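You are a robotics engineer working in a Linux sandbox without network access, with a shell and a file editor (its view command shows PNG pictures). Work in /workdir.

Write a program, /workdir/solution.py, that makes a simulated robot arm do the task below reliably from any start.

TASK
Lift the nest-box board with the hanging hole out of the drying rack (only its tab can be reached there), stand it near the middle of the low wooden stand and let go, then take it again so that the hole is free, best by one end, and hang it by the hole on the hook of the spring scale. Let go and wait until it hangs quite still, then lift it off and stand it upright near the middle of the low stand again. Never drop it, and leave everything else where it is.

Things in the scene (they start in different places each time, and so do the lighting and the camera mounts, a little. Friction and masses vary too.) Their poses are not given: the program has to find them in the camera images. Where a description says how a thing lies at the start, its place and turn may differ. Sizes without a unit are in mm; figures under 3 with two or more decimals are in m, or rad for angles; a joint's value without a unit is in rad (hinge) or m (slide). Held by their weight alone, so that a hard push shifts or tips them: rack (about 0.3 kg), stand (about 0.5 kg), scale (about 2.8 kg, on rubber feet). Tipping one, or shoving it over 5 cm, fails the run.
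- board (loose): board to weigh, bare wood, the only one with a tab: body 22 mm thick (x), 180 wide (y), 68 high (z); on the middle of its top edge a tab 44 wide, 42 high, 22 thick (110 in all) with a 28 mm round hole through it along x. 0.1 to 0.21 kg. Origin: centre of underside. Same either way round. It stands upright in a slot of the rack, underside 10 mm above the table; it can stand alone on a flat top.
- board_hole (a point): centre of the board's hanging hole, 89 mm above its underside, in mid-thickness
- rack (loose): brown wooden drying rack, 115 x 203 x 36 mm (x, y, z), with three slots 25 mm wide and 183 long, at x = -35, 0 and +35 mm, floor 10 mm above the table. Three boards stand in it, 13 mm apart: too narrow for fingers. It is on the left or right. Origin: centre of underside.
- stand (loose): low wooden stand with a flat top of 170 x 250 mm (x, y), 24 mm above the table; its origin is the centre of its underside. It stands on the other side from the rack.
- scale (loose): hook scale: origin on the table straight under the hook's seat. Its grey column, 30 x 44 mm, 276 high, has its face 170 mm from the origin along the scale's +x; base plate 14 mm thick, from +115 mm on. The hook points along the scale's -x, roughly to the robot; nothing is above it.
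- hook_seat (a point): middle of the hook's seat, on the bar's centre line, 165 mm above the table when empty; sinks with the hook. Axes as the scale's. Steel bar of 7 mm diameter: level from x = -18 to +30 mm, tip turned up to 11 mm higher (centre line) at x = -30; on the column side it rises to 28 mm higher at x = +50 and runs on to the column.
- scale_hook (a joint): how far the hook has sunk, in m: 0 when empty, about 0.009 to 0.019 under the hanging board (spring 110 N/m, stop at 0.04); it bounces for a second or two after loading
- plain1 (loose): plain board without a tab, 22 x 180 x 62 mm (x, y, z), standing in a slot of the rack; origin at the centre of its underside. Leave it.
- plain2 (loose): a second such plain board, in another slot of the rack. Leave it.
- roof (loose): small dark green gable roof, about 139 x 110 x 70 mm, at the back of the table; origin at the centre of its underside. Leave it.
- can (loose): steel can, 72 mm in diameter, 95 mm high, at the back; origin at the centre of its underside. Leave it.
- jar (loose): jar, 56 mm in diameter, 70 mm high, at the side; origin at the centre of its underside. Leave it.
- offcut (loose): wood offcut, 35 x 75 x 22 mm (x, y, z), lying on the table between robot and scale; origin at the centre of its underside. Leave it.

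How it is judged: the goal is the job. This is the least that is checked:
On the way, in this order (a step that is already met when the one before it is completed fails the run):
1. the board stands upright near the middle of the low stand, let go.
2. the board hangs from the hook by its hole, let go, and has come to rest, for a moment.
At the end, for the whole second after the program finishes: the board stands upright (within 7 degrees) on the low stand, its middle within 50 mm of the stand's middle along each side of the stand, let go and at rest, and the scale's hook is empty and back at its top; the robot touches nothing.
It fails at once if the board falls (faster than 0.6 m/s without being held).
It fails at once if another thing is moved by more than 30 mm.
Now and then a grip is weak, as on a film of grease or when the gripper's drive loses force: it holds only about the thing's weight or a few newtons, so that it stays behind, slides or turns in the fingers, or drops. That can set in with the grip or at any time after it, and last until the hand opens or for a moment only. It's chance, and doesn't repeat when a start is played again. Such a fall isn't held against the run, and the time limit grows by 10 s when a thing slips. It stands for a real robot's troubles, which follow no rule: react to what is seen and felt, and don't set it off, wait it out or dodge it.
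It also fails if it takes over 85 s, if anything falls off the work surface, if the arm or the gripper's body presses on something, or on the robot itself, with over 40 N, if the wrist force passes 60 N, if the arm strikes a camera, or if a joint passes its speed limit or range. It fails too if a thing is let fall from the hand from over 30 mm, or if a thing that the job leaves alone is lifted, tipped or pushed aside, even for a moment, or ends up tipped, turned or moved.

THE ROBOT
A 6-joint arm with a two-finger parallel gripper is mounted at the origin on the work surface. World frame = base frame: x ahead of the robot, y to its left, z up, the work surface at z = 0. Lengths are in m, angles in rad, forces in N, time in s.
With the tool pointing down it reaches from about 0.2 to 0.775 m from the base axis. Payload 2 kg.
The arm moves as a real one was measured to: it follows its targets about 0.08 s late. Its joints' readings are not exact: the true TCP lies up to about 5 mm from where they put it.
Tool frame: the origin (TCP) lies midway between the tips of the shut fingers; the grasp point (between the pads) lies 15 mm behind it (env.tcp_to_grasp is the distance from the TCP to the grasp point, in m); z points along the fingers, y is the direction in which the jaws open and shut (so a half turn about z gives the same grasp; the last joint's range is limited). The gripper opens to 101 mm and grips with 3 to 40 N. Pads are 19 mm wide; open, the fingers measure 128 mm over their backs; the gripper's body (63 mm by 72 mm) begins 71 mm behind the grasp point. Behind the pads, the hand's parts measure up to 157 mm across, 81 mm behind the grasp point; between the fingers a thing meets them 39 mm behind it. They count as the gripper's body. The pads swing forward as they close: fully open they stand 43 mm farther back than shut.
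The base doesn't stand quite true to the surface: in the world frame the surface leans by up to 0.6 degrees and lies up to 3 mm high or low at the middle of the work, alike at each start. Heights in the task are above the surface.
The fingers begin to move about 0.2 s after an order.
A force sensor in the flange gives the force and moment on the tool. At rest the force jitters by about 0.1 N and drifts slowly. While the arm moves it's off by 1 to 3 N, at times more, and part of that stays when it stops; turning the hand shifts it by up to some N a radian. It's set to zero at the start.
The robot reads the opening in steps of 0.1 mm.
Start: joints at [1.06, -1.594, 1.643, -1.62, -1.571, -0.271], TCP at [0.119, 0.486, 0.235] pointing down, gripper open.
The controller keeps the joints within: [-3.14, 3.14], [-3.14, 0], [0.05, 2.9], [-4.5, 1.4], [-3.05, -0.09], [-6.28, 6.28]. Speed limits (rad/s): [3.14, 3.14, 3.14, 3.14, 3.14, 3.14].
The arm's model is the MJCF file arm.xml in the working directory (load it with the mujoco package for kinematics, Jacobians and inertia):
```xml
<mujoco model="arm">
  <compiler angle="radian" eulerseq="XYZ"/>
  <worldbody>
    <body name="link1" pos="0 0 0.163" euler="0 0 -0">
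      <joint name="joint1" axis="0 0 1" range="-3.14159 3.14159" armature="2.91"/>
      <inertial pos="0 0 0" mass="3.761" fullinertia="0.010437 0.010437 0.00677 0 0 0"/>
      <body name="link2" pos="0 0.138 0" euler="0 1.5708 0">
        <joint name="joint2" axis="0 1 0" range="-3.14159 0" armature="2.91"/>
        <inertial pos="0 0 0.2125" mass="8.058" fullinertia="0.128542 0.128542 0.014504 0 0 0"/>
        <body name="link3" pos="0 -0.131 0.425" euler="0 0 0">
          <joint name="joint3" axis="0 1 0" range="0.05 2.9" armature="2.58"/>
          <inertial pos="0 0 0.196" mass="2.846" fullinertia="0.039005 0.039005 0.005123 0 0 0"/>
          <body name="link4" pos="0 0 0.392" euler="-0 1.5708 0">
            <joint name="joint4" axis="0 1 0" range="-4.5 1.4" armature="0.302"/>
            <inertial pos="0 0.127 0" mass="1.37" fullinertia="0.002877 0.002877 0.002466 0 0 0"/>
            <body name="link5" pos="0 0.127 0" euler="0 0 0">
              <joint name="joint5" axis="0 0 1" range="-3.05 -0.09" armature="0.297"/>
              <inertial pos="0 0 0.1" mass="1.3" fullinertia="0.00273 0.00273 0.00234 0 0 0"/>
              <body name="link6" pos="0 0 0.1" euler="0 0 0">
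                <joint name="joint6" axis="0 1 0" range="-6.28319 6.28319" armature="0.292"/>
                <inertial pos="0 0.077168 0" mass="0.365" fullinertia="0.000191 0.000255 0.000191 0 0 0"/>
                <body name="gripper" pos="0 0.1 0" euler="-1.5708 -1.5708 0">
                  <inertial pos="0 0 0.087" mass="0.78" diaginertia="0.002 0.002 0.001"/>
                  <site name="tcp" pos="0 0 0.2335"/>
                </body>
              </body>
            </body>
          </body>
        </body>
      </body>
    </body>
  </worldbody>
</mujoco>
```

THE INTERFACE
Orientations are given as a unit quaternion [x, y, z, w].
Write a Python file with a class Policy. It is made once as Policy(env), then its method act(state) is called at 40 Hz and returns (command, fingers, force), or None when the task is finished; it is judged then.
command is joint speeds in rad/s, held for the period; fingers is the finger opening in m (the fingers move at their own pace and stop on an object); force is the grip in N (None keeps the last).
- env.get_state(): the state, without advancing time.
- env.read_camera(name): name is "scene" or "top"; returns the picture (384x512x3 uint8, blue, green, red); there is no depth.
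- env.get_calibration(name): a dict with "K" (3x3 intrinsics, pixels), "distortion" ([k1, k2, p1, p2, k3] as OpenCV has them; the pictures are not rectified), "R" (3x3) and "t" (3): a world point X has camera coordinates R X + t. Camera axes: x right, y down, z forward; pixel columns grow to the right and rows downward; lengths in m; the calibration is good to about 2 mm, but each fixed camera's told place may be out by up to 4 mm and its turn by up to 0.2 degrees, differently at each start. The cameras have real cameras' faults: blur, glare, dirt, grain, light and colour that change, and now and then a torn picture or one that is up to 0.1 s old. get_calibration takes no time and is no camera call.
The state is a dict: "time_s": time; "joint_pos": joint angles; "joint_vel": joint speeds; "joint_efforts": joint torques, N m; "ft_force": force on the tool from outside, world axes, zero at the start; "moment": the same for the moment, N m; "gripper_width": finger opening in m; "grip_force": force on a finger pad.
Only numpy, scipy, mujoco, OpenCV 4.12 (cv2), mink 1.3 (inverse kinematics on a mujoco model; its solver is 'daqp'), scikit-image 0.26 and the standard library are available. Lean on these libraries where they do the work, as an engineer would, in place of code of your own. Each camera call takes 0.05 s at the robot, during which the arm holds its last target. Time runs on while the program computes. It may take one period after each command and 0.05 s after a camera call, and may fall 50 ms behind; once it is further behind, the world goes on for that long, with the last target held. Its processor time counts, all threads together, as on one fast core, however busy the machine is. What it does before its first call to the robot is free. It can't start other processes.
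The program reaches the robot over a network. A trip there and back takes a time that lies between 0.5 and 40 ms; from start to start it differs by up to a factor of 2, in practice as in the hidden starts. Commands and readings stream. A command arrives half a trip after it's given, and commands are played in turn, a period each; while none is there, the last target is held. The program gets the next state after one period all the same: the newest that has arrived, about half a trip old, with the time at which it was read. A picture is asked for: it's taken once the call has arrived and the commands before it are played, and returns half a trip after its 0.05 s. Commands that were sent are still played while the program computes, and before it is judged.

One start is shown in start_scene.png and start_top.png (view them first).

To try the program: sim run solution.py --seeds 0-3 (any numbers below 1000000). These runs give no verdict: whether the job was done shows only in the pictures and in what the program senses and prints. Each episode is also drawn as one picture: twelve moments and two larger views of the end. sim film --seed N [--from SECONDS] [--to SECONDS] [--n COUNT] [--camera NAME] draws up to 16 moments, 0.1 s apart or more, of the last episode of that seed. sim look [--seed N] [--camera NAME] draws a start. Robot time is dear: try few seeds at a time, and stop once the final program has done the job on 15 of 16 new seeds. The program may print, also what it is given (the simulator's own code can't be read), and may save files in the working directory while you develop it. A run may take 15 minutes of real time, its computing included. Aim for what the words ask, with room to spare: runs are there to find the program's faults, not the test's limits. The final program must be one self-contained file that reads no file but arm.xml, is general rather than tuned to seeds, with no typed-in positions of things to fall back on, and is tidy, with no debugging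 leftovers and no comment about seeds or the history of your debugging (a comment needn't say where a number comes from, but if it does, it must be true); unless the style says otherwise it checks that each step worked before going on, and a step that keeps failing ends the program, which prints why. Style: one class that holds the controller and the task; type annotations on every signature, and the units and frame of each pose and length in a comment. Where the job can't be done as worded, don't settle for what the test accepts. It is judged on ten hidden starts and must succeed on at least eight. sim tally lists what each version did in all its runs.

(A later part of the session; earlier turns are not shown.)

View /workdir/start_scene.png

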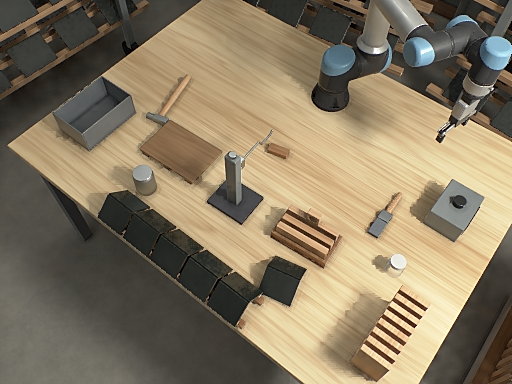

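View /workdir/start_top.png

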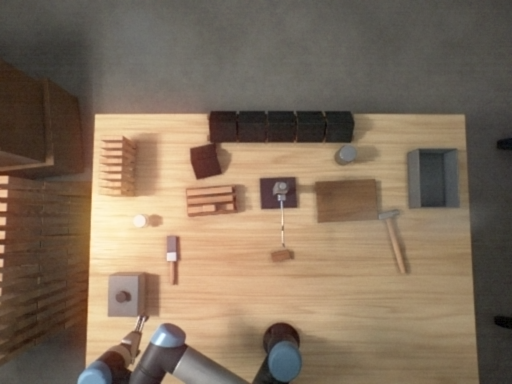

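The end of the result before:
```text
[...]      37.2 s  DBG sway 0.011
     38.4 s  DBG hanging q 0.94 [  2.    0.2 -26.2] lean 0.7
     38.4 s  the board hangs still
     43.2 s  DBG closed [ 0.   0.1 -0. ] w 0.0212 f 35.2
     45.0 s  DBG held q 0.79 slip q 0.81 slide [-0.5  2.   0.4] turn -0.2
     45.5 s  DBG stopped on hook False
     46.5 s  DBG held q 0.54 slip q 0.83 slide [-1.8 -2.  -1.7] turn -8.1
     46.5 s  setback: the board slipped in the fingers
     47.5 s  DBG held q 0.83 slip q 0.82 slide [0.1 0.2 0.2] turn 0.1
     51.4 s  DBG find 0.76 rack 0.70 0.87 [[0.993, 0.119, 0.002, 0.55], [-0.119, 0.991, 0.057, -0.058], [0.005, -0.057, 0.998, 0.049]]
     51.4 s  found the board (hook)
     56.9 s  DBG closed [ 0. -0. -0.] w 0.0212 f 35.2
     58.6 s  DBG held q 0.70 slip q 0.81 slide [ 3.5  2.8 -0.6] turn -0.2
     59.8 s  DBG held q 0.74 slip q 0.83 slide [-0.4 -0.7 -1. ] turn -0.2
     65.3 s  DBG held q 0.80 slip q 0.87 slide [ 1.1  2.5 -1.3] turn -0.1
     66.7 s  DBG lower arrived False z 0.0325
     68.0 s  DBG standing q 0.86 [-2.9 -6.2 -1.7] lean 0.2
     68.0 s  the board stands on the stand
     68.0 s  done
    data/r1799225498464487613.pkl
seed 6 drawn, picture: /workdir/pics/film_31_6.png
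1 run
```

```bash
cd /workdir; python show.py data/r1799225293976078172.pkl 8 40;  python plot.py data/r1799225293976078172.pkl 5 26
```

View /tmp/a.png

View /tmp/plot.png

View /workdir/pics/film_30_5.png

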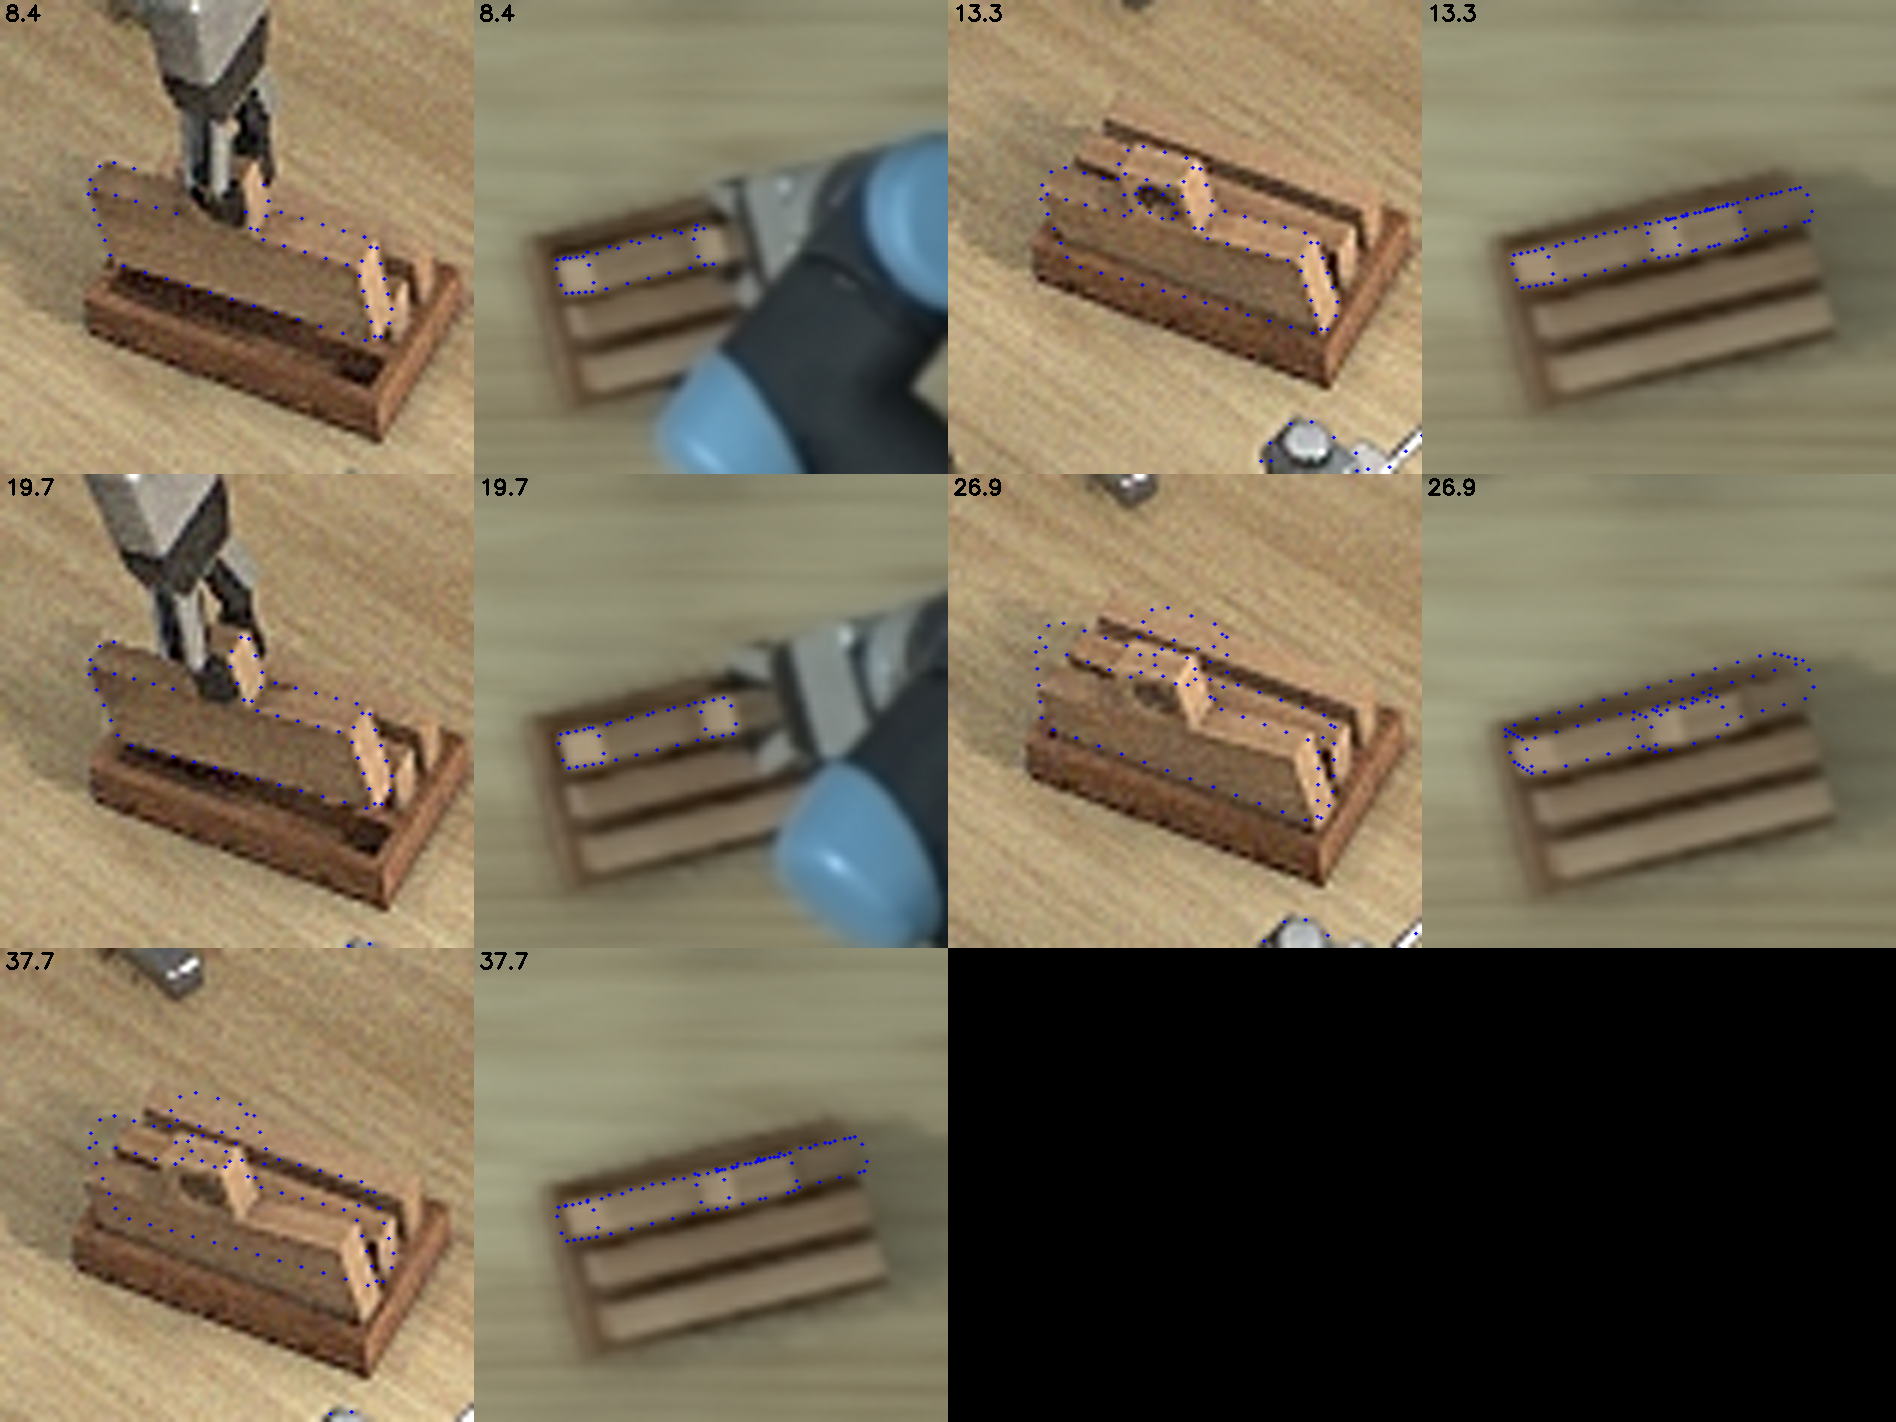

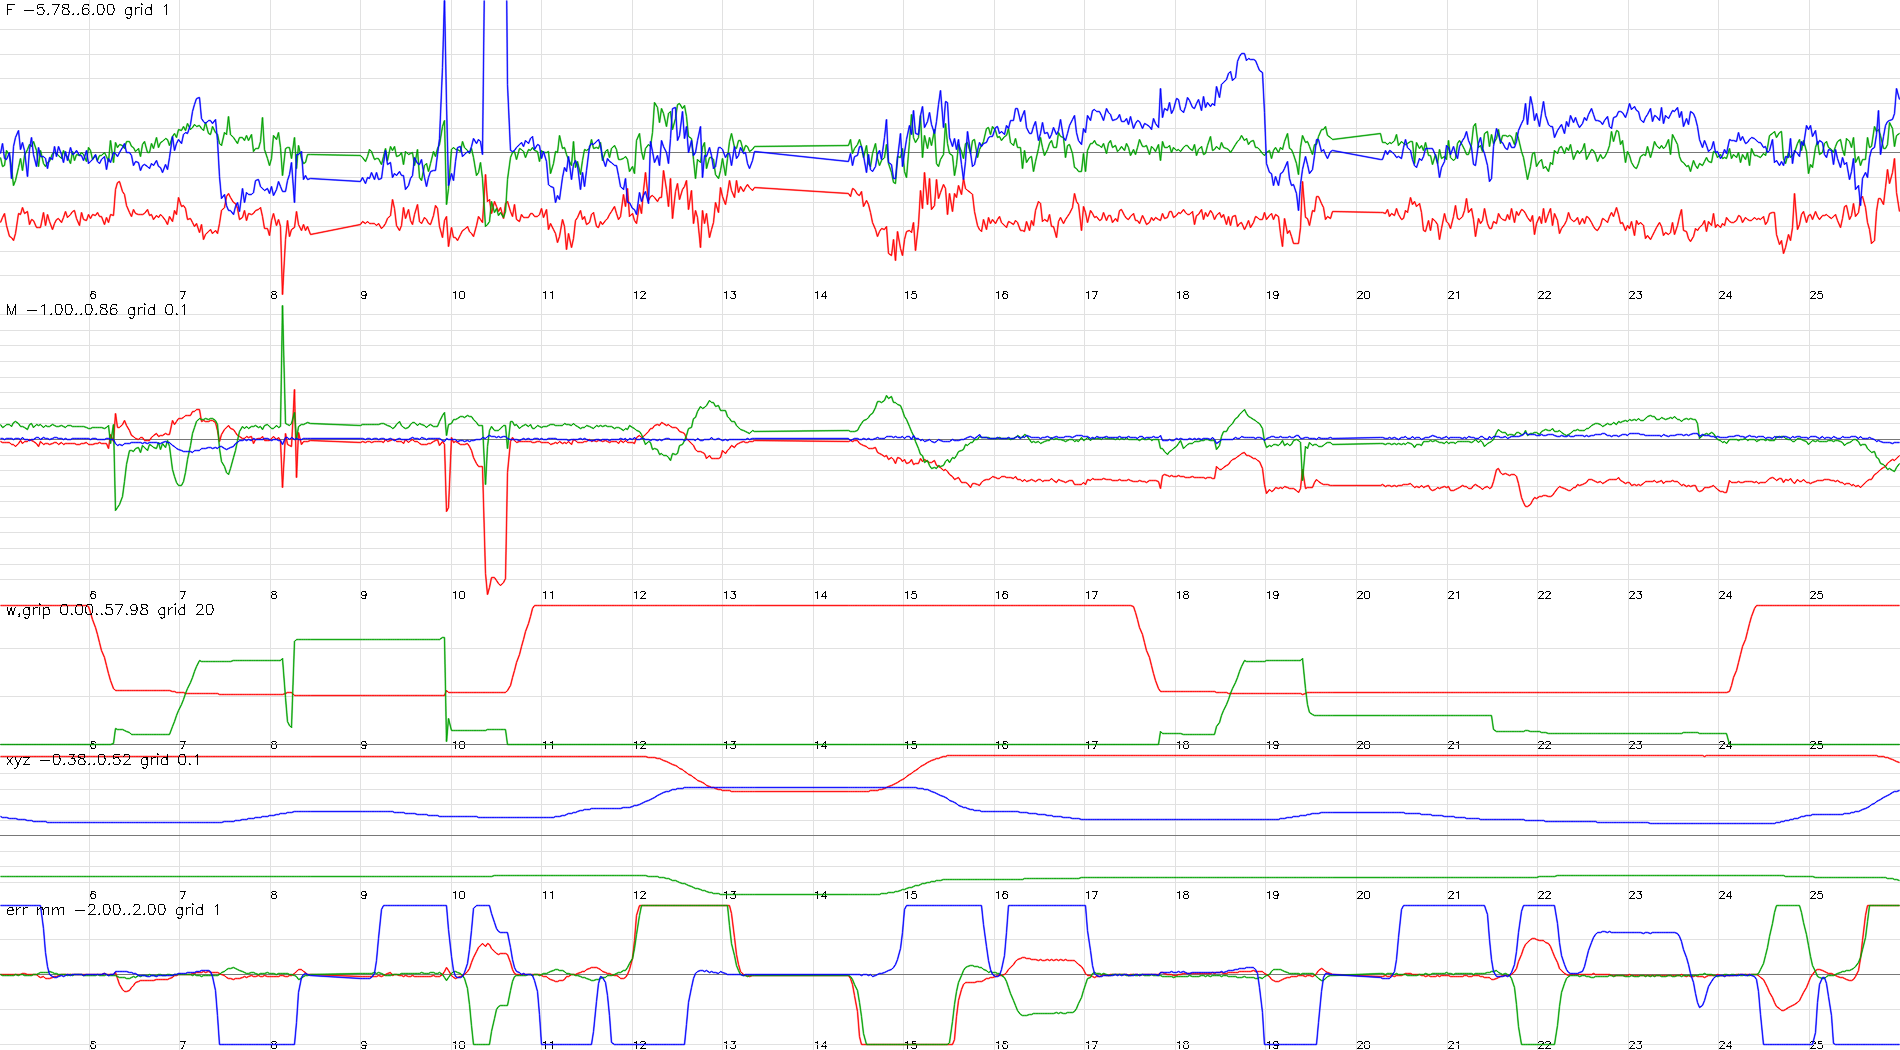

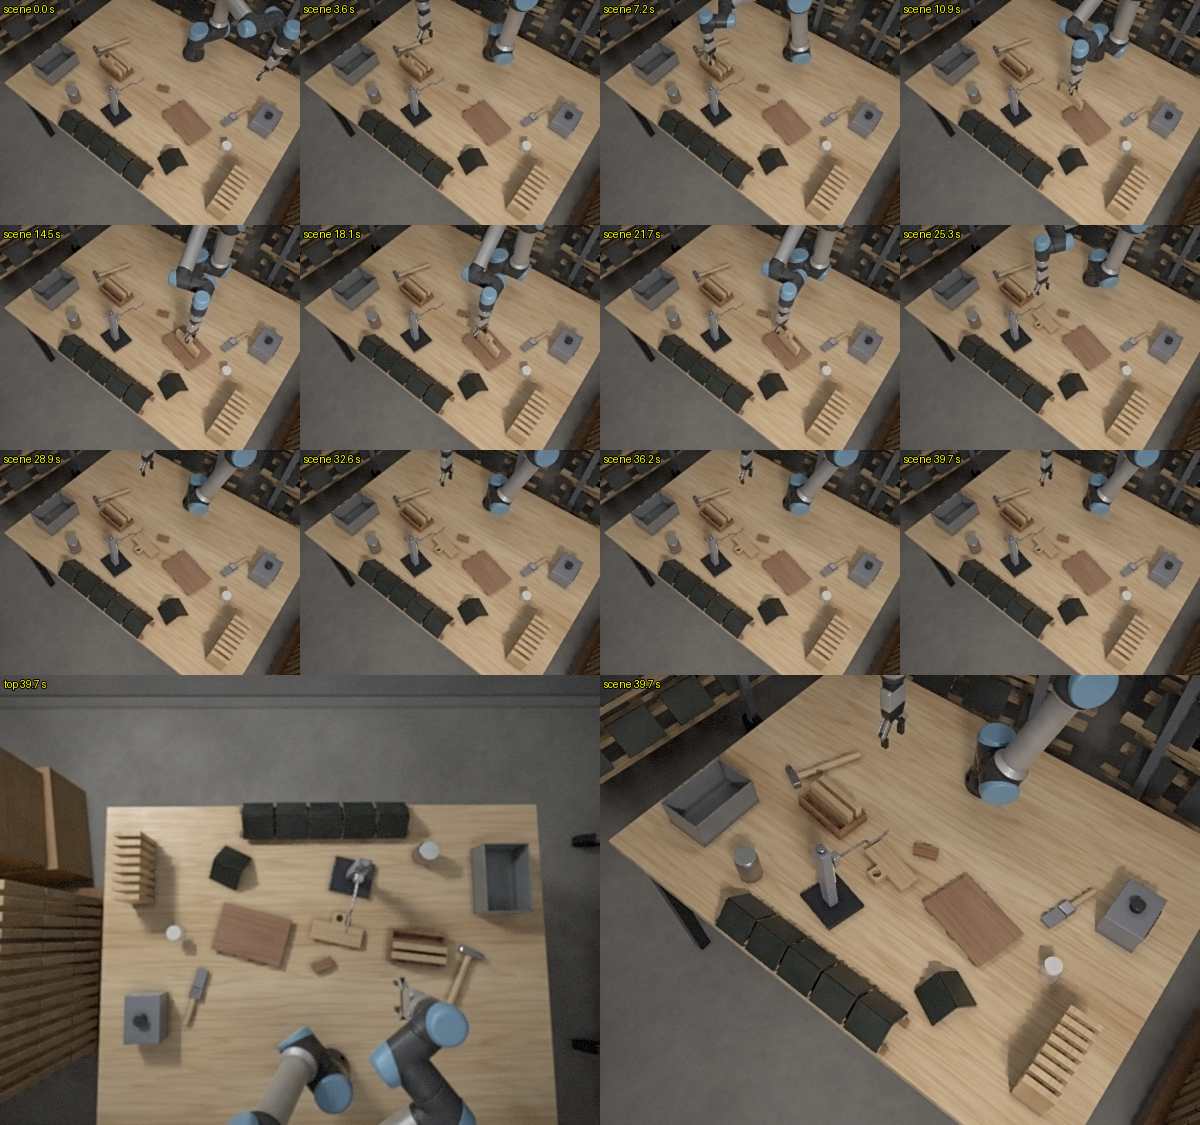

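```bash
cd /workdir; python - <<'E'
import pickle,numpy as np
np.set_printoptions(precision=3,suppress=True,linewidth=220)
L=pickle.load(open('data/r1799225369604479054.pkl','rb')); t=np.array([s['time_s'] for s in L['st']]); M=np.array(L['moments'])
for a,b in ((7.4,8.8),(10.6,11.8)): print(M[(t>a)&(t<b),1])
E
python plot.py data/r1799225369604479054.pkl 5 15
python - <<'E'
from ed import Ed
e=Ed('ctl.py')
e.rep('''# Fingers, knuckles''','''# For a board that lies flat, its x up: across its body by either shoulder, or across its tab at 45 degrees.
BY_SHOULDER = [make_pose((-0.022, y, BODY_HEIGHT / 2), pitch=-np.pi / 2) @ make_pose(yaw=np.pi / 2)
               for y in (-0.068, 0.068)]
BY_TAB_SIDES = make_pose((-0.006, 0, 0.079), pitch=-0.75 * np.pi)
# Fingers, knuckles''')
e.rep("OPEN = 0.058  # m","OPEN, OPEN_FOR_TAB, OPEN_FOR_BODY = 0.058, 0.066, 0.090  # m\nFINGER_LINK = 0.0512  # m: the radius that draws fully open pads back by 43 mm")
e.rep("HAND_INERTIA = 0.23  # N m at the sensor per m/s^2 sideways, measured with the board in hand",
      "HAND_MOMENT, BOARD_MOMENT = 0.183, 0.04  # mass times distance from the sensor, kg m, measured")
e.rep('''def new_edges''','''def pad_setback(opening: float) -> float:
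    """How far (m) the fingertips stand behind the TCP at an opening (m)."""
    return FINGER_LINK - float(np.sqrt(FINGER_LINK ** 2 - (opening / 2) ** 2))


def new_edges''')
e.sub("    def feel(self)","    def mean(self",'''    def feel(self) -> None:
        """Record the recent mean moment (N m, tool axes) without the hand's weight and inertia."""
        recent = self.states[-5:]
        jacobian = np.zeros((3, 6))
        mujoco.mj_jacSite(self.model, self.config.data, jacobian, None, self.model.site("tcp").id)
        span = max(recent[-1]["time_s"] - recent[0]["time_s"], PERIOD)
        acceleration = jacobian @ (recent[-1]["joint_vel"] - recent[0]["joint_vel"]) / span + [0, 0, 9.81]
        axes = self.hand()[:3, :3]
        own = HAND_MOMENT + BOARD_MOMENT * (self.held is not None)
        self.inertial = own * axes.T @ np.cross(axes[:, 2], acceleration)
        self.moments.append(axes.T @ self.mean("moment", 5) + self.inertial)

''')
e.rep("smoothed, less the hand's inertia","smoothed, less the hand's weight and inertia")
e.rep("the share last taken out for that","the share last taken out for those")
e.sub("    def gripped","    def slipping",'''    def gripped(self) -> bool:
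        """Whether the pads press hard enough: a board held off its middle needs more."""
        off_middle = self.held is not None and abs(self.pads()[1]) > TAB_HALF_WIDTH
        return self.in_fingers() and self.mean("grip_force", 2) > (16.0 if off_middle else 6.0)

''')
e.sub("        first = Rotation","        ticks = ",'''        turns = Rotation.from_matrix(poses[:, :3, :3])
        quaternions = turns.as_quat()
        quaternions[1:] *= np.cumprod(np.copysign(1, (quaternions[1:] * quaternions[:-1]).sum(axis=1)))[:, None]
        knots = np.c_[poses[:, :3, 3], quaternions]
        lengths = np.maximum(np.linalg.norm(np.diff(poses[:, :3, 3], axis=0), axis=1),
                             0.3 * (turns[1:] * turns[:-1].inv()).magnitude())
''')
e.rep("(Rotation.from_rotvec(point[3:]) * first).as_matrix()","Rotation.from_quat(point[3:]).as_matrix()")
e.rep('''    def route(self''','''    def hook_distance(self, pose: Array) -> float:
        """Distance (m), seen from above, of a world pose from the line of the hook and its column."""
        x, y, _ = apply(np.linalg.inv(self.scale), pose[:3, 3])
        return float(np.hypot(x - np.clip(x, -0.033, 0.2), y))

    def in_front(self, pose: Array) -> Array:
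        """The world pose (m) drawn back along the hook, if need be, to where the hand passes its tip."""
        along = apply(np.linalg.inv(self.scale), pose[:3, 3])[0]
        return make_pose(self.scale[:3, 0] * min(PASSAGE - along, 0.0)) @ pose

    def route(self''')
e.rep("(min(x, -0.115), np.clip","(min(x, PASSAGE), np.clip")
e.rep("# Way of the hole's","PASSAGE = -0.115  # m, scale's x: where the hand passes in front of the hook\n# Way of the hole's")
e.rep('''        has_slipped = slip_quality''','''        self.seen_at = len(self.states)
        has_slipped = slip_quality''')
e.rep('''        self.place = "rack"  #''','''        self.seen_at = 0  # the period in which the held board was last seen
        self.righting = False  # whether a fallen board is being stood up
        self.place = "rack"  #''')
e.sub("    def see_standing","    def see_hanging",'''    def see_standing(self) -> Steps:
        """Check that the board stands upright where it was let go. Returns whether it does."""
        yield from self.wait(0.1)
        height = float(self.support_height(self.board[:3, 3]))
        expected = make_pose((*self.board[:2, 3], height), yaw_of(facing_forward(self.board)))
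        pose, quality = self.fit_board(self.look(), [expected], (0.005, 0.006, 0.002, 0.02, 0.01, 0.03))
        self.note(f"DBG standing q {quality:.2f} {np.round((np.linalg.inv(expected)@pose)[:3,3]*1e3,1)} lean {np.degrees(lean_of(pose)):.1f}")
        if quality < SEEN_CLEARLY or lean_of(pose) > 0.05:
            return False
        moved = np.linalg.norm((pose - expected)[:2, 3]) > 0.005
        self.board = make_pose((*pose[:2, 3], height), yaw_of(pose)) if moved else expected
        self.name_place()
        return True

''')
e.rep('''        guesses += [self.board] + [self.on_hook(x, HANGING) for x in (-0.01, 0.01)]
''','''        guesses += [self.board] + [self.on_hook(x, HANGING) for x in (-0.01, 0.01)]
        if self.place == "rack":  # with one end on the rack's end wall
            guesses += [self.slot @ make_pose((0, side * y, 0.013), roll=side * 0.145)
                        for side in (-1, 1) for y in (0.005, 0.02)]
''')
e.sub("        self.board = facing_forward(pose)","        self.name_place()\n        self.note(f\"found",'''        self.board = facing_forward(pose)
        support = float(self.support_height(self.board[:3, 3]))
        if lean_of(self.board) < 0.07 and abs(self.board[2, 3] - support) < 0.012:
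            self.board, _ = self.fit_board(views, [make_pose((*pose[:2, 3], support), yaw_of(self.board))],
                                           (0.004, 0.004, 0, 0, 0, 0.02))
        elif abs(self.board[2, 0]) < 0.1:  # so slight a lean across its thickness is only noise
            self.board = make_pose(pose[:3, 3], yaw_of(self.board), roll=np.arcsin(self.board[2, 1]))
''')
e.sub("    def take(self","    def lower(self",'''    def approach(self, goal: Array, opening: float) -> Steps:
        """Bring the fingers, `opening` m apart, to a world pose (m) along their own axis."""
        self.opening = opening
        yield from self.travel(goal @ make_pose((0, 0, -0.055)))
        yield from self.wait(0.1)
        if not (yield from self.move([goal], 0.07, self.pushed(6.0, 0.6))):
            raise RuntimeError("the fingers met something on the way down")
        yield from self.wait(0.2)

    def seize(self, grasp: Array, width: float) -> Steps:
        """Grip the board where it is `width` m across; `grasp` is the TCP's pose (m) in the board's frame."""
        opening, self.unloaded = self.opening, self.mean("ft_force", 5)[2]
        for _ in range(3):
            yield from self.close()
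            self.note(f"DBG closed {np.round((np.linalg.inv(self.board@grasp)@self.hand())[:3,3]*1e3,1)} w {self.states[-1]['gripper_width']:.4f} f {self.states[-1]['grip_force']:.1f}")
            if abs(self.states[-1]["gripper_width"] - width) > 0.005:
                raise RuntimeError("the fingers missed the board")
            if self.mean("grip_force", 2) > FIRM_GRIP / 2:
                self.held = np.linalg.inv(grasp)
                return
            self.note("the grip is weak: gripping again")
            yield from self.open(opening)
        raise RuntimeError("no firm grip on the board")

    def take(self, grasp: Array) -> Steps:
        """Grip the upright board across its thickness; `grasp` is the TCP's pose (m) in the board's frame."""
        yield from self.approach(self.board @ grasp, OPEN)
        yield from self.seize(grasp, THICKNESS)

    def open(self, opening: float) -> Steps:
        """Open the fingers to `opening` m."""
        if self.held is not None:
            self.board, self.held = self.held_board(), None
        self.opening, self.grip = opening, LIGHT_GRIP
        for _ in range(60):
            yield from self.wait(PERIOD)
            if self.states[-1]["gripper_width"] > opening - 0.004:
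                return
        raise RuntimeError("the fingers don't open")

    def withdraw(self) -> Steps:
        """Let go and draw the fingers back clear of the board."""
        yield from self.open(float(np.clip(self.states[-1]["gripper_width"] + 0.022, OPEN, OPEN_FOR_BODY)))
        if self.hand()[2, 3] < TRAVEL_HEIGHT - 0.06:
            yield from self.move([self.hand() @ make_pose((0, 0, -0.06))], 0.15)

    def touch_down(self, depth: float) -> Steps:
        """Creep down by at most `depth` m. Returns whether something was met."""
        yield from self.wait(0.2)
        free = self.mean("ft_force", 5)[2]
        arrived = yield from self.move([raised(self.hand(), -depth)], 0.011,
                                       lambda: self.mean("ft_force", 2)[2] > free + 3.5)
        yield from self.move([raised(self.hand(), 0.0012)], 0.015)  # takes back the overshoot
        return not arrived

''')
e.sub("    def lower(self","    def check_at_hook",'''    def lower(self, gap: float) -> Steps:
        """Lower the board onto something expected `gap` m below it. Returns whether the touch was felt."""
        if gap > 0.012 and not (yield from self.move([raised(self.hand(), 0.011 - gap)], 0.03, self.pushed(3.5, 0.4))):
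            return True
        # In a weak grip the board slides instead of pushing back, and the move runs to its end.
        felt = yield from self.touch_down(min(gap, 0.011) + 0.011)
        self.note(f"DBG lower felt {felt} z {self.held_board()[2,3]:.4f}")
        return felt

    def lift(self, height: float) -> Steps:
        """Raise the board just gripped by `height` m; if it is under the hook, draw it out."""
        start = self.hand()

        def stays() -> bool:
            hardly_up = self.hand()[2, 3] < start[2, 3] + 0.015
            snagged = self.mean("ft_force", 3)[2] < self.unloaded - 7.0
            return snagged or not (self.gripped() if hardly_up else self.in_fingers())

        if not (yield from self.move([raised(start, height)], 0.09, stays)):
            raise RuntimeError("the board didn't come along")
        if self.place == "loose" and self.hook_distance(self.held_board()) < 0.10:
            yield from self.move_board([self.in_front(self.held_board())], 0.12, self.pushed(7.0, 0.8))
        yield from self.wait(0.15)

    def carry(self, goal: Array) -> Steps:
        """Carry the board to a world pose (m); look at it there, and whenever it may have slipped."""
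        for _ in range(5):
            arrived = yield from self.move_board(self.route(goal), 0.28, self.slipping())
            if not arrived: self.note("DBG suspect")
            slipped = any((yield from self.see_held()))
            askew = lean_of(self.held @ DOWN) > 0.3
            if not self.gripped() or askew or (slipped and self.clearance() < 0.008):
                raise RuntimeError("the board slipped in the fingers")
            if arrived:
                return
        raise RuntimeError("the board won't sit still in the fingers")

    def leave_on_stand(self) -> Steps:
        """Let go of the board on the stand, and check that it stands there."""
        yield from self.withdraw()
        if not (yield from self.see_standing()) or self.place != "stand":
            raise RuntimeError("the board isn't seen standing on the stand")
        self.note("the board stands on the stand")

    def stand_up(self) -> Steps:
        """Carry the held board to the middle of the stand, stand it there and let go."""
        gripped_as = self.held
        yield from self.carry(raised(self.stand, OVER_TABLE))
        yield from self.move_board([raised(self.stand, STAND_HEIGHT + 0.011)], 0.04, self.pushed(4.0, 0.4))
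        felt = yield from self.lower(self.held_board()[2, 3] - STAND_HEIGHT)
        if felt and self.place == "rack" and np.allclose(self.held[2], gripped_as[2]):
            # The board has stood on both sides of the table without slipping, which gives the table's slope.
            _, run, rise = self.held_board()[:3, 3] - [0, self.slot[1, 3], STAND_HEIGHT]
            self.slope = float(np.clip(rise / run, -MAX_SLOPE, MAX_SLOPE))
            self.note(f"DBG slope {rise/run:.4f}")
        yield from self.leave_on_stand()

    def reachable(self, grasp: Array) -> bool:
        """Whether the hand passes the hook on its way down to a grasp (m, board frame)."""
        return self.hook_distance(self.board @ grasp) > 0.055

    def fetch(self) -> Steps:
        """Take the upright board to the stand: by its tab, or by an end if the hook is over the tab."""
        grasps = [grasp for grasp in (BY_TAB, BY_END, BY_OTHER_END) if self.reachable(grasp)]
        if not grasps:
            raise RuntimeError("the hook is in the way")
        yield from self.take(grasps[0])
        in_rack = self.support_height(self.board[:3, 3]) >= RACK_HEIGHT
        yield from self.lift(max(OVER_RACK * in_rack - self.board[2, 3], 0.028))
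        yield from self.stand_up()

''')
e.rep("# For a board that lies flat","BY_OTHER_END = make_pose((0, 0.065, 0.030)) @ DOWN\n# For a board that lies flat")
e.sub("    def put_down(self","    def level(self",'''    # ------------------------------------------------------------------ recovering

    def recover(self) -> Steps:
        """After a setback, put the board down if it is still held, and find out where it is."""
        where = (yield from self.put_down()) if self.in_fingers() else "lost"
        self.righting = False
        yield from self.withdraw()
        if where == "hook":
            yield from self.see_hanging()
        elif where == "lost" or not (yield from self.see_standing()):
            yield from self.find_board()
            if self.place == "hook":
                yield from self.see_hanging()

    def put_down(self) -> Steps:
        """Rest the held board on the nearest safe support. Returns "hook", "ground" or "lost"."""
        if self.righting:
            yield from self.move([raised(self.hand(), -self.hand()[2, 3])], 0.03, self.pushed(4.0, 0.5))
            return "lost"
        if len(self.states) > self.seen_at + 1:
            with contextlib.suppress(RuntimeError):
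                yield from self.see_held()
        if self.in_fingers() and (yield from self.reseat()):
            return "hook"
        board = self.held_board()
        if np.linalg.norm((board - self.slot)[:3, 3]) < 0.024:  # still guided by its slot
            yield from self.lower(board[2, 3] - SLOT_FLOOR)
            return "lost"
        if self.in_fingers() and lean_of(board) < 0.3 and self.clearance() > 0.008:
            # The stand is the safest place; with a weak grip go only until the rack is left behind.
            way = self.route(raised(self.stand, OVER_TABLE))
            if not self.gripped():
                way = way[:1 + next(n for n, pose in enumerate(way) if self.rack_gap(pose) > 0.03 or pose is way[-1])]
            if len(way) > 1:
                yield from self.move_board(way, 0.2, lambda: not self.in_fingers())
                with contextlib.suppress(RuntimeError):
                    yield from self.see_held()
        if not self.in_fingers():
            return "lost"
        yield from self.level()
        yield from self.lower(self.clearance())
        return "ground"

    def reseat(self) -> Steps:
        """If the hook is in the held board's hole, rest the board on it; else back off. Returns whether it hangs."""
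        board = self.held_board()
        x, y, z = apply(np.linalg.inv(self.scale) @ board, (0, 0, HOLE_HEIGHT)) - [0, 0, SEAT_HEIGHT]
        if not (-0.052 < x < 0.04 and abs(y) < 0.05 and board[2, 3] > 0.02):
            return False
        if x > -0.038 and abs(y) < 0.02 and z > -0.04:
            askew, self.grip = self.held, 2 * LIGHT_GRIP  # lightly, so that it turns level in the fingers
            self.held = self.held @ turned_about(self.pads(), -np.arcsin(board[2, 1]))
            if (yield from self.move_board([self.on_hook(OVER_SEAT[0], min(z, 0.0))], 0.04, self.pushed(6.0, 0.8))):
                yield from self.rest_on_hook()
                return True
            self.held, self.grip = askew, FIRM_GRIP
        along = apply(np.linalg.inv(self.scale), self.held_board()[:3, 3])[0]
        yield from self.move([make_pose(self.scale[:3, 0] * (BEFORE_HOOK[0] - along)) @ self.hand()], 0.04,
                             self.pushed(6.0, 1.0))
        yield from self.see_held()
        return False

''')
e.sub("    def level(self","        board = self.held_board()\n        roll",'''    def level(self) -> Steps:
        """Ground the low corner of a board that hangs askew, and let it pivot level about that corner."""
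''')
e.rep('''        gap = self.clearance() if floor is None else apply(board, corner)[2] - floor
        yield from self.move([raised(self.hand(), -max(gap, 0.0))], 0.05''','''        yield from self.move([raised(self.hand(), -max(self.clearance(), 0.0))], 0.05''')
e.rep('''    # ------------------------------------------------------------------ the job''','''    def right(self) -> Steps:
        """Stand up a board that lies flat: lay it on the stand, take its tab from the side and turn it."""
        self.righting = True
        # With the tab towards the robot and a little outwards, the leaning hand stays clear of base and scale.
        heading = -np.sign(self.stand[1, 3]) * 0.4
        upright = make_pose((*self.stand[:2, 3], STAND_HEIGHT), heading)
        flat = upright @ make_pose((0.07, 0, THICKNESS / 2), pitch=-np.pi / 2)
        yield from self.lay_flat(flat)

        goal = self.board @ BY_TAB_SIDES
        yield from self.approach(raised(goal, 0.006), OPEN_FOR_TAB)
        yield from self.seize_low(2 * TAB_HALF_WIDTH, 0.7)
        # At 45 degrees, half a turn about the fingers' axis swaps the board's up and sideways.
        above = raised(self.hand(), 0.14)
        way = -1 if (above @ make_pose(yaw=np.pi / 2))[0, 1] < 0 else 1
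        poses = [above @ make_pose(yaw=way * angle) for angle in np.linspace(0, np.pi, 5)]
        yield from self.lift(0.02)
        yield from self.move(poses, 0.3, lambda: not self.in_fingers())
        yield from self.move_board([raised(upright, 0.03) @ make_pose(yaw=np.pi)], 0.15, lambda: not self.in_fingers())
        yield from self.see_righted()
        yield from self.move_board([raised(upright, 0.014) @ make_pose(yaw=np.pi)], 0.05, self.pushed(4.0, 0.5))
        if not (yield from self.touch_down(0.03)):
            raise RuntimeError("the board didn't meet the stand")
        self.righting = False
        yield from self.leave_on_stand()

    def lay_flat(self, goal: Array) -> Steps:
        """Take the flat board by a shoulder and lay it at a world pose (m)."""
        grasp = max(BY_SHOULDER, key=lambda each: min(self.hook_distance(self.board @ each), 0.15)
                    - 0.1 * np.hypot(*(self.board @ each)[:2, 3]))
        if not self.reachable(grasp):
            raise RuntimeError("the hook is in the way")
        yield from self.approach(raised(self.board @ grasp, -0.002), OPEN_FOR_BODY)
        yield from self.seize_low(BODY_HEIGHT, 1.0)
        yield from self.lift(0.04)
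        # Turn it in front of the hook, above the rack, the way that unwinds the wrist.
        end = goal @ np.linalg.inv(self.held)
        start, end = (raised(pose, OVER_RACK - 0.02 - pose[2, 3]) for pose in (self.hand(), raised(end, 0)))
        first, last = self.in_front(start), self.in_front(end)
        turn = yaw_of(end @ DOWN) - yaw_of(start @ DOWN)
        way = [make_pose(first[:3, 3] + share * (last - first)[:3, 3], share * turn) @ make_pose(-start[:3, 3]) @ start
               for share in np.linspace(0, 1, 5)]
        if not (yield from self.move([start, *way, end], 0.35, lambda: not self.in_fingers())):
            raise RuntimeError("the board has left the fingers")
        yield from self.move_board([raised(goal, 0.014)], 0.08, self.pushed(5.0, 0.8))
        yield from self.touch_down(0.03)
        yield from self.withdraw()
        self.board, quality = self.fit_board(self.look(), [make_pose((*self.board[:2, 3], 0)) @ make_pose((*-goal[:2, 3], 0)) @ goal],
                                             (0.001, 0.006, 0.006, 0.05, 0.005, 0.005))
        self.note(f"DBG flat q {quality:.2f} {np.round((np.linalg.inv(goal)@self.board)[:3,3]*1e3,1)}")
        self.place = "stand"
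        if quality < SEEN:
            raise RuntimeError("the board isn't seen lying on the stand")

    def seize_low(self, width: float, steepness: float) -> Steps:
        """Feel for the ground with the open fingers, then grip the flat board, `width` m across, just above it.

        steepness: the vertical share of the fingers' axis.
        """
        if not (yield from self.touch_down(0.025)):
            raise RuntimeError("the fingers found no ground")
        self.note(f"DBG ground {np.round((np.linalg.inv(self.board)@self.hand())[:3,3]*1e3,1)}")
        swing = pad_setback(self.opening) - pad_setback(width)
        yield from self.move([raised(self.hand(), steepness * swing + 0.002)], 0.05)
        yield from self.wait(0.2)
        yield from self.seize(np.linalg.inv(self.board) @ self.hand(), width)

    def see_righted(self) -> Steps:
        """Measure how the board, held across its tab, has turned in the fingers."""
        yield from self.wait(0.2)
        if not self.in_fingers():
            raise RuntimeError("the board has left the fingers")
        pads = self.pads()
        guesses = [self.held_board() @ make_pose(pads, pitch=angle) @ make_pose(-pads) for angle in (0, -0.2, 0.2, -0.4, 0.4)]
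        pose, quality = self.fit_board(self.look(), guesses, (0.004, 0.004, 0.002, 0.01, 0.06, 0.01))
        self.note(f"DBG righted q {quality:.2f} {np.round((np.linalg.inv(self.held_board())@pose)[:3,3]*1e3,1)} lean {np.degrees(lean_of(pose)):.1f}")
        if quality < SEEN:
            raise RuntimeError("can't see the board in the hand")
        if lean_of(pose) > 0.08:
            self.held = np.linalg.inv(self.hand()) @ pose
        yield from self.wait(0.15)

    # ------------------------------------------------------------------ the job''')
e.sub("            in_rack = np.linalg.inv(self.rack)","                                          start[2, 3]",'''            poses.append(raised(pose, max(np.interp(self.rack_gap(pose), [0.03, 0.08], [OVER_RACK, OVER_TABLE]),
''')
e.rep('''    def route(self''','''    def rack_gap(self, pose: Array) -> float:
        """Room (m), seen from above, between the rack and the upright board at a world pose."""
        local = np.linalg.inv(self.rack) @ pose
        return float((abs(local[:2, 3]) - abs(local[:2, :2]) @ [THICKNESS / 2, HALF_WIDTH] - [0.0575, 0.1015]).max())

    def route(self''')
e.rep('''                    yield from self.put_down()
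                    yield from self.find_board()
''','''                    yield from self.recover()
''')
e.rep('''                elif (self.stood or self.place == "stand") and not self.weighed and lean_of(self.board) < 0.07:
                    self.stood = True
''','''                elif lean_of(self.board) > 0.8:
                    yield from self.right()
                elif self.stood and not self.weighed and lean_of(self.board) < 0.07 and self.reachable(BY_END):
''')
e.rep('''            try:
                if astray:''','''            self.stood = self.stood or (self.place == "stand" and not astray)
            try:
                if astray:''')
e.rep('''        self.place = "stand"
        if quality < SEEN:''','''        if quality < SEEN:''')
e.rep('''        self.note(f"DBG flat q''','''        self.place = "flat"
        self.note(f"DBG flat q''')
e.save()
E
sh mk.sh dev; python - <<'E'
import dev as m, numpy as np
np.set_printoptions(precision=3,suppress=True)
flat=m.make_pose((0.07,0,.011),pitch=-np.pi/2); print(flat); print(flat@m.BY_SHOULDER[0]); print(m.DOWN); g=flat@m.BY_TAB_SIDES; print(g); print(g@m.make_pose(yaw=np.pi)@np.linalg.inv(m.BY_TAB_SIDES)); print(m.lean_of(np.linalg.inv(m.BY_END)@m.DOWN))
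E
```

View /tmp/plot.png

```text
[ 0.035  0.038  0.035  0.032  0.03   0.029  0.027  0.028  0.03   0.029  0.032  0.032  0.032  0.032  0.035  0.036  0.037  0.041  0.044  0.047  0.054  0.058  0.063  0.063  0.061  0.068  0.067  0.064  0.061  0.062  0.059
  0.056  0.054  0.05   0.04   0.029  0.025  0.023  0.017  0.017  0.015  0.017  0.014  0.013  0.013  0.012  0.004  0.002 -0.004 -0.011 -0.025 -0.028 -0.024 -0.018 -0.016 -0.019]
[ 0.039  0.038  0.04   0.039  0.042  0.045  0.043  0.04   0.042  0.04   0.045  0.046  0.052  0.052  0.051  0.045  0.044  0.036  0.037  0.038  0.038  0.041  0.038  0.035  0.034  0.034  0.037  0.039  0.039  0.038  0.035
  0.029  0.025  0.023  0.024  0.016  0.007 -0.    -0.003 -0.015 -0.018 -0.018 -0.02  -0.027 -0.029 -0.031 -0.029]
[[ 0.    -0.    -1.     0.07 ]
 [ 0.     1.    -0.     0.   ]
 [ 1.     0.     0.     0.011]
 [ 0.     0.     0.     1.   ]]
[[-0.     1.    -0.     0.036]
 [ 1.     0.     0.    -0.068]
 [ 0.    -0.    -1.    -0.011]
 [ 0.     0.     0.     1.   ]]
[[ 0.  1.  0.  0.]
 [ 1. -0. -0.  0.]
 [ 0.  0. -1.  0.]
 [ 0.  0.  0.  1.]]
[[-0.707  0.     0.707 -0.009]
 [ 0.     1.     0.     0.   ]
 [-0.707  0.    -0.707  0.005]
 [ 0.     0.     0.     1.   ]]
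[[-1.     0.     0.    -0.015]
 [-0.    -1.     0.    -0.   ]
 [ 0.     0.     1.    -0.074]
 [ 0.     0.     0.     1.   ]]
0.0
```

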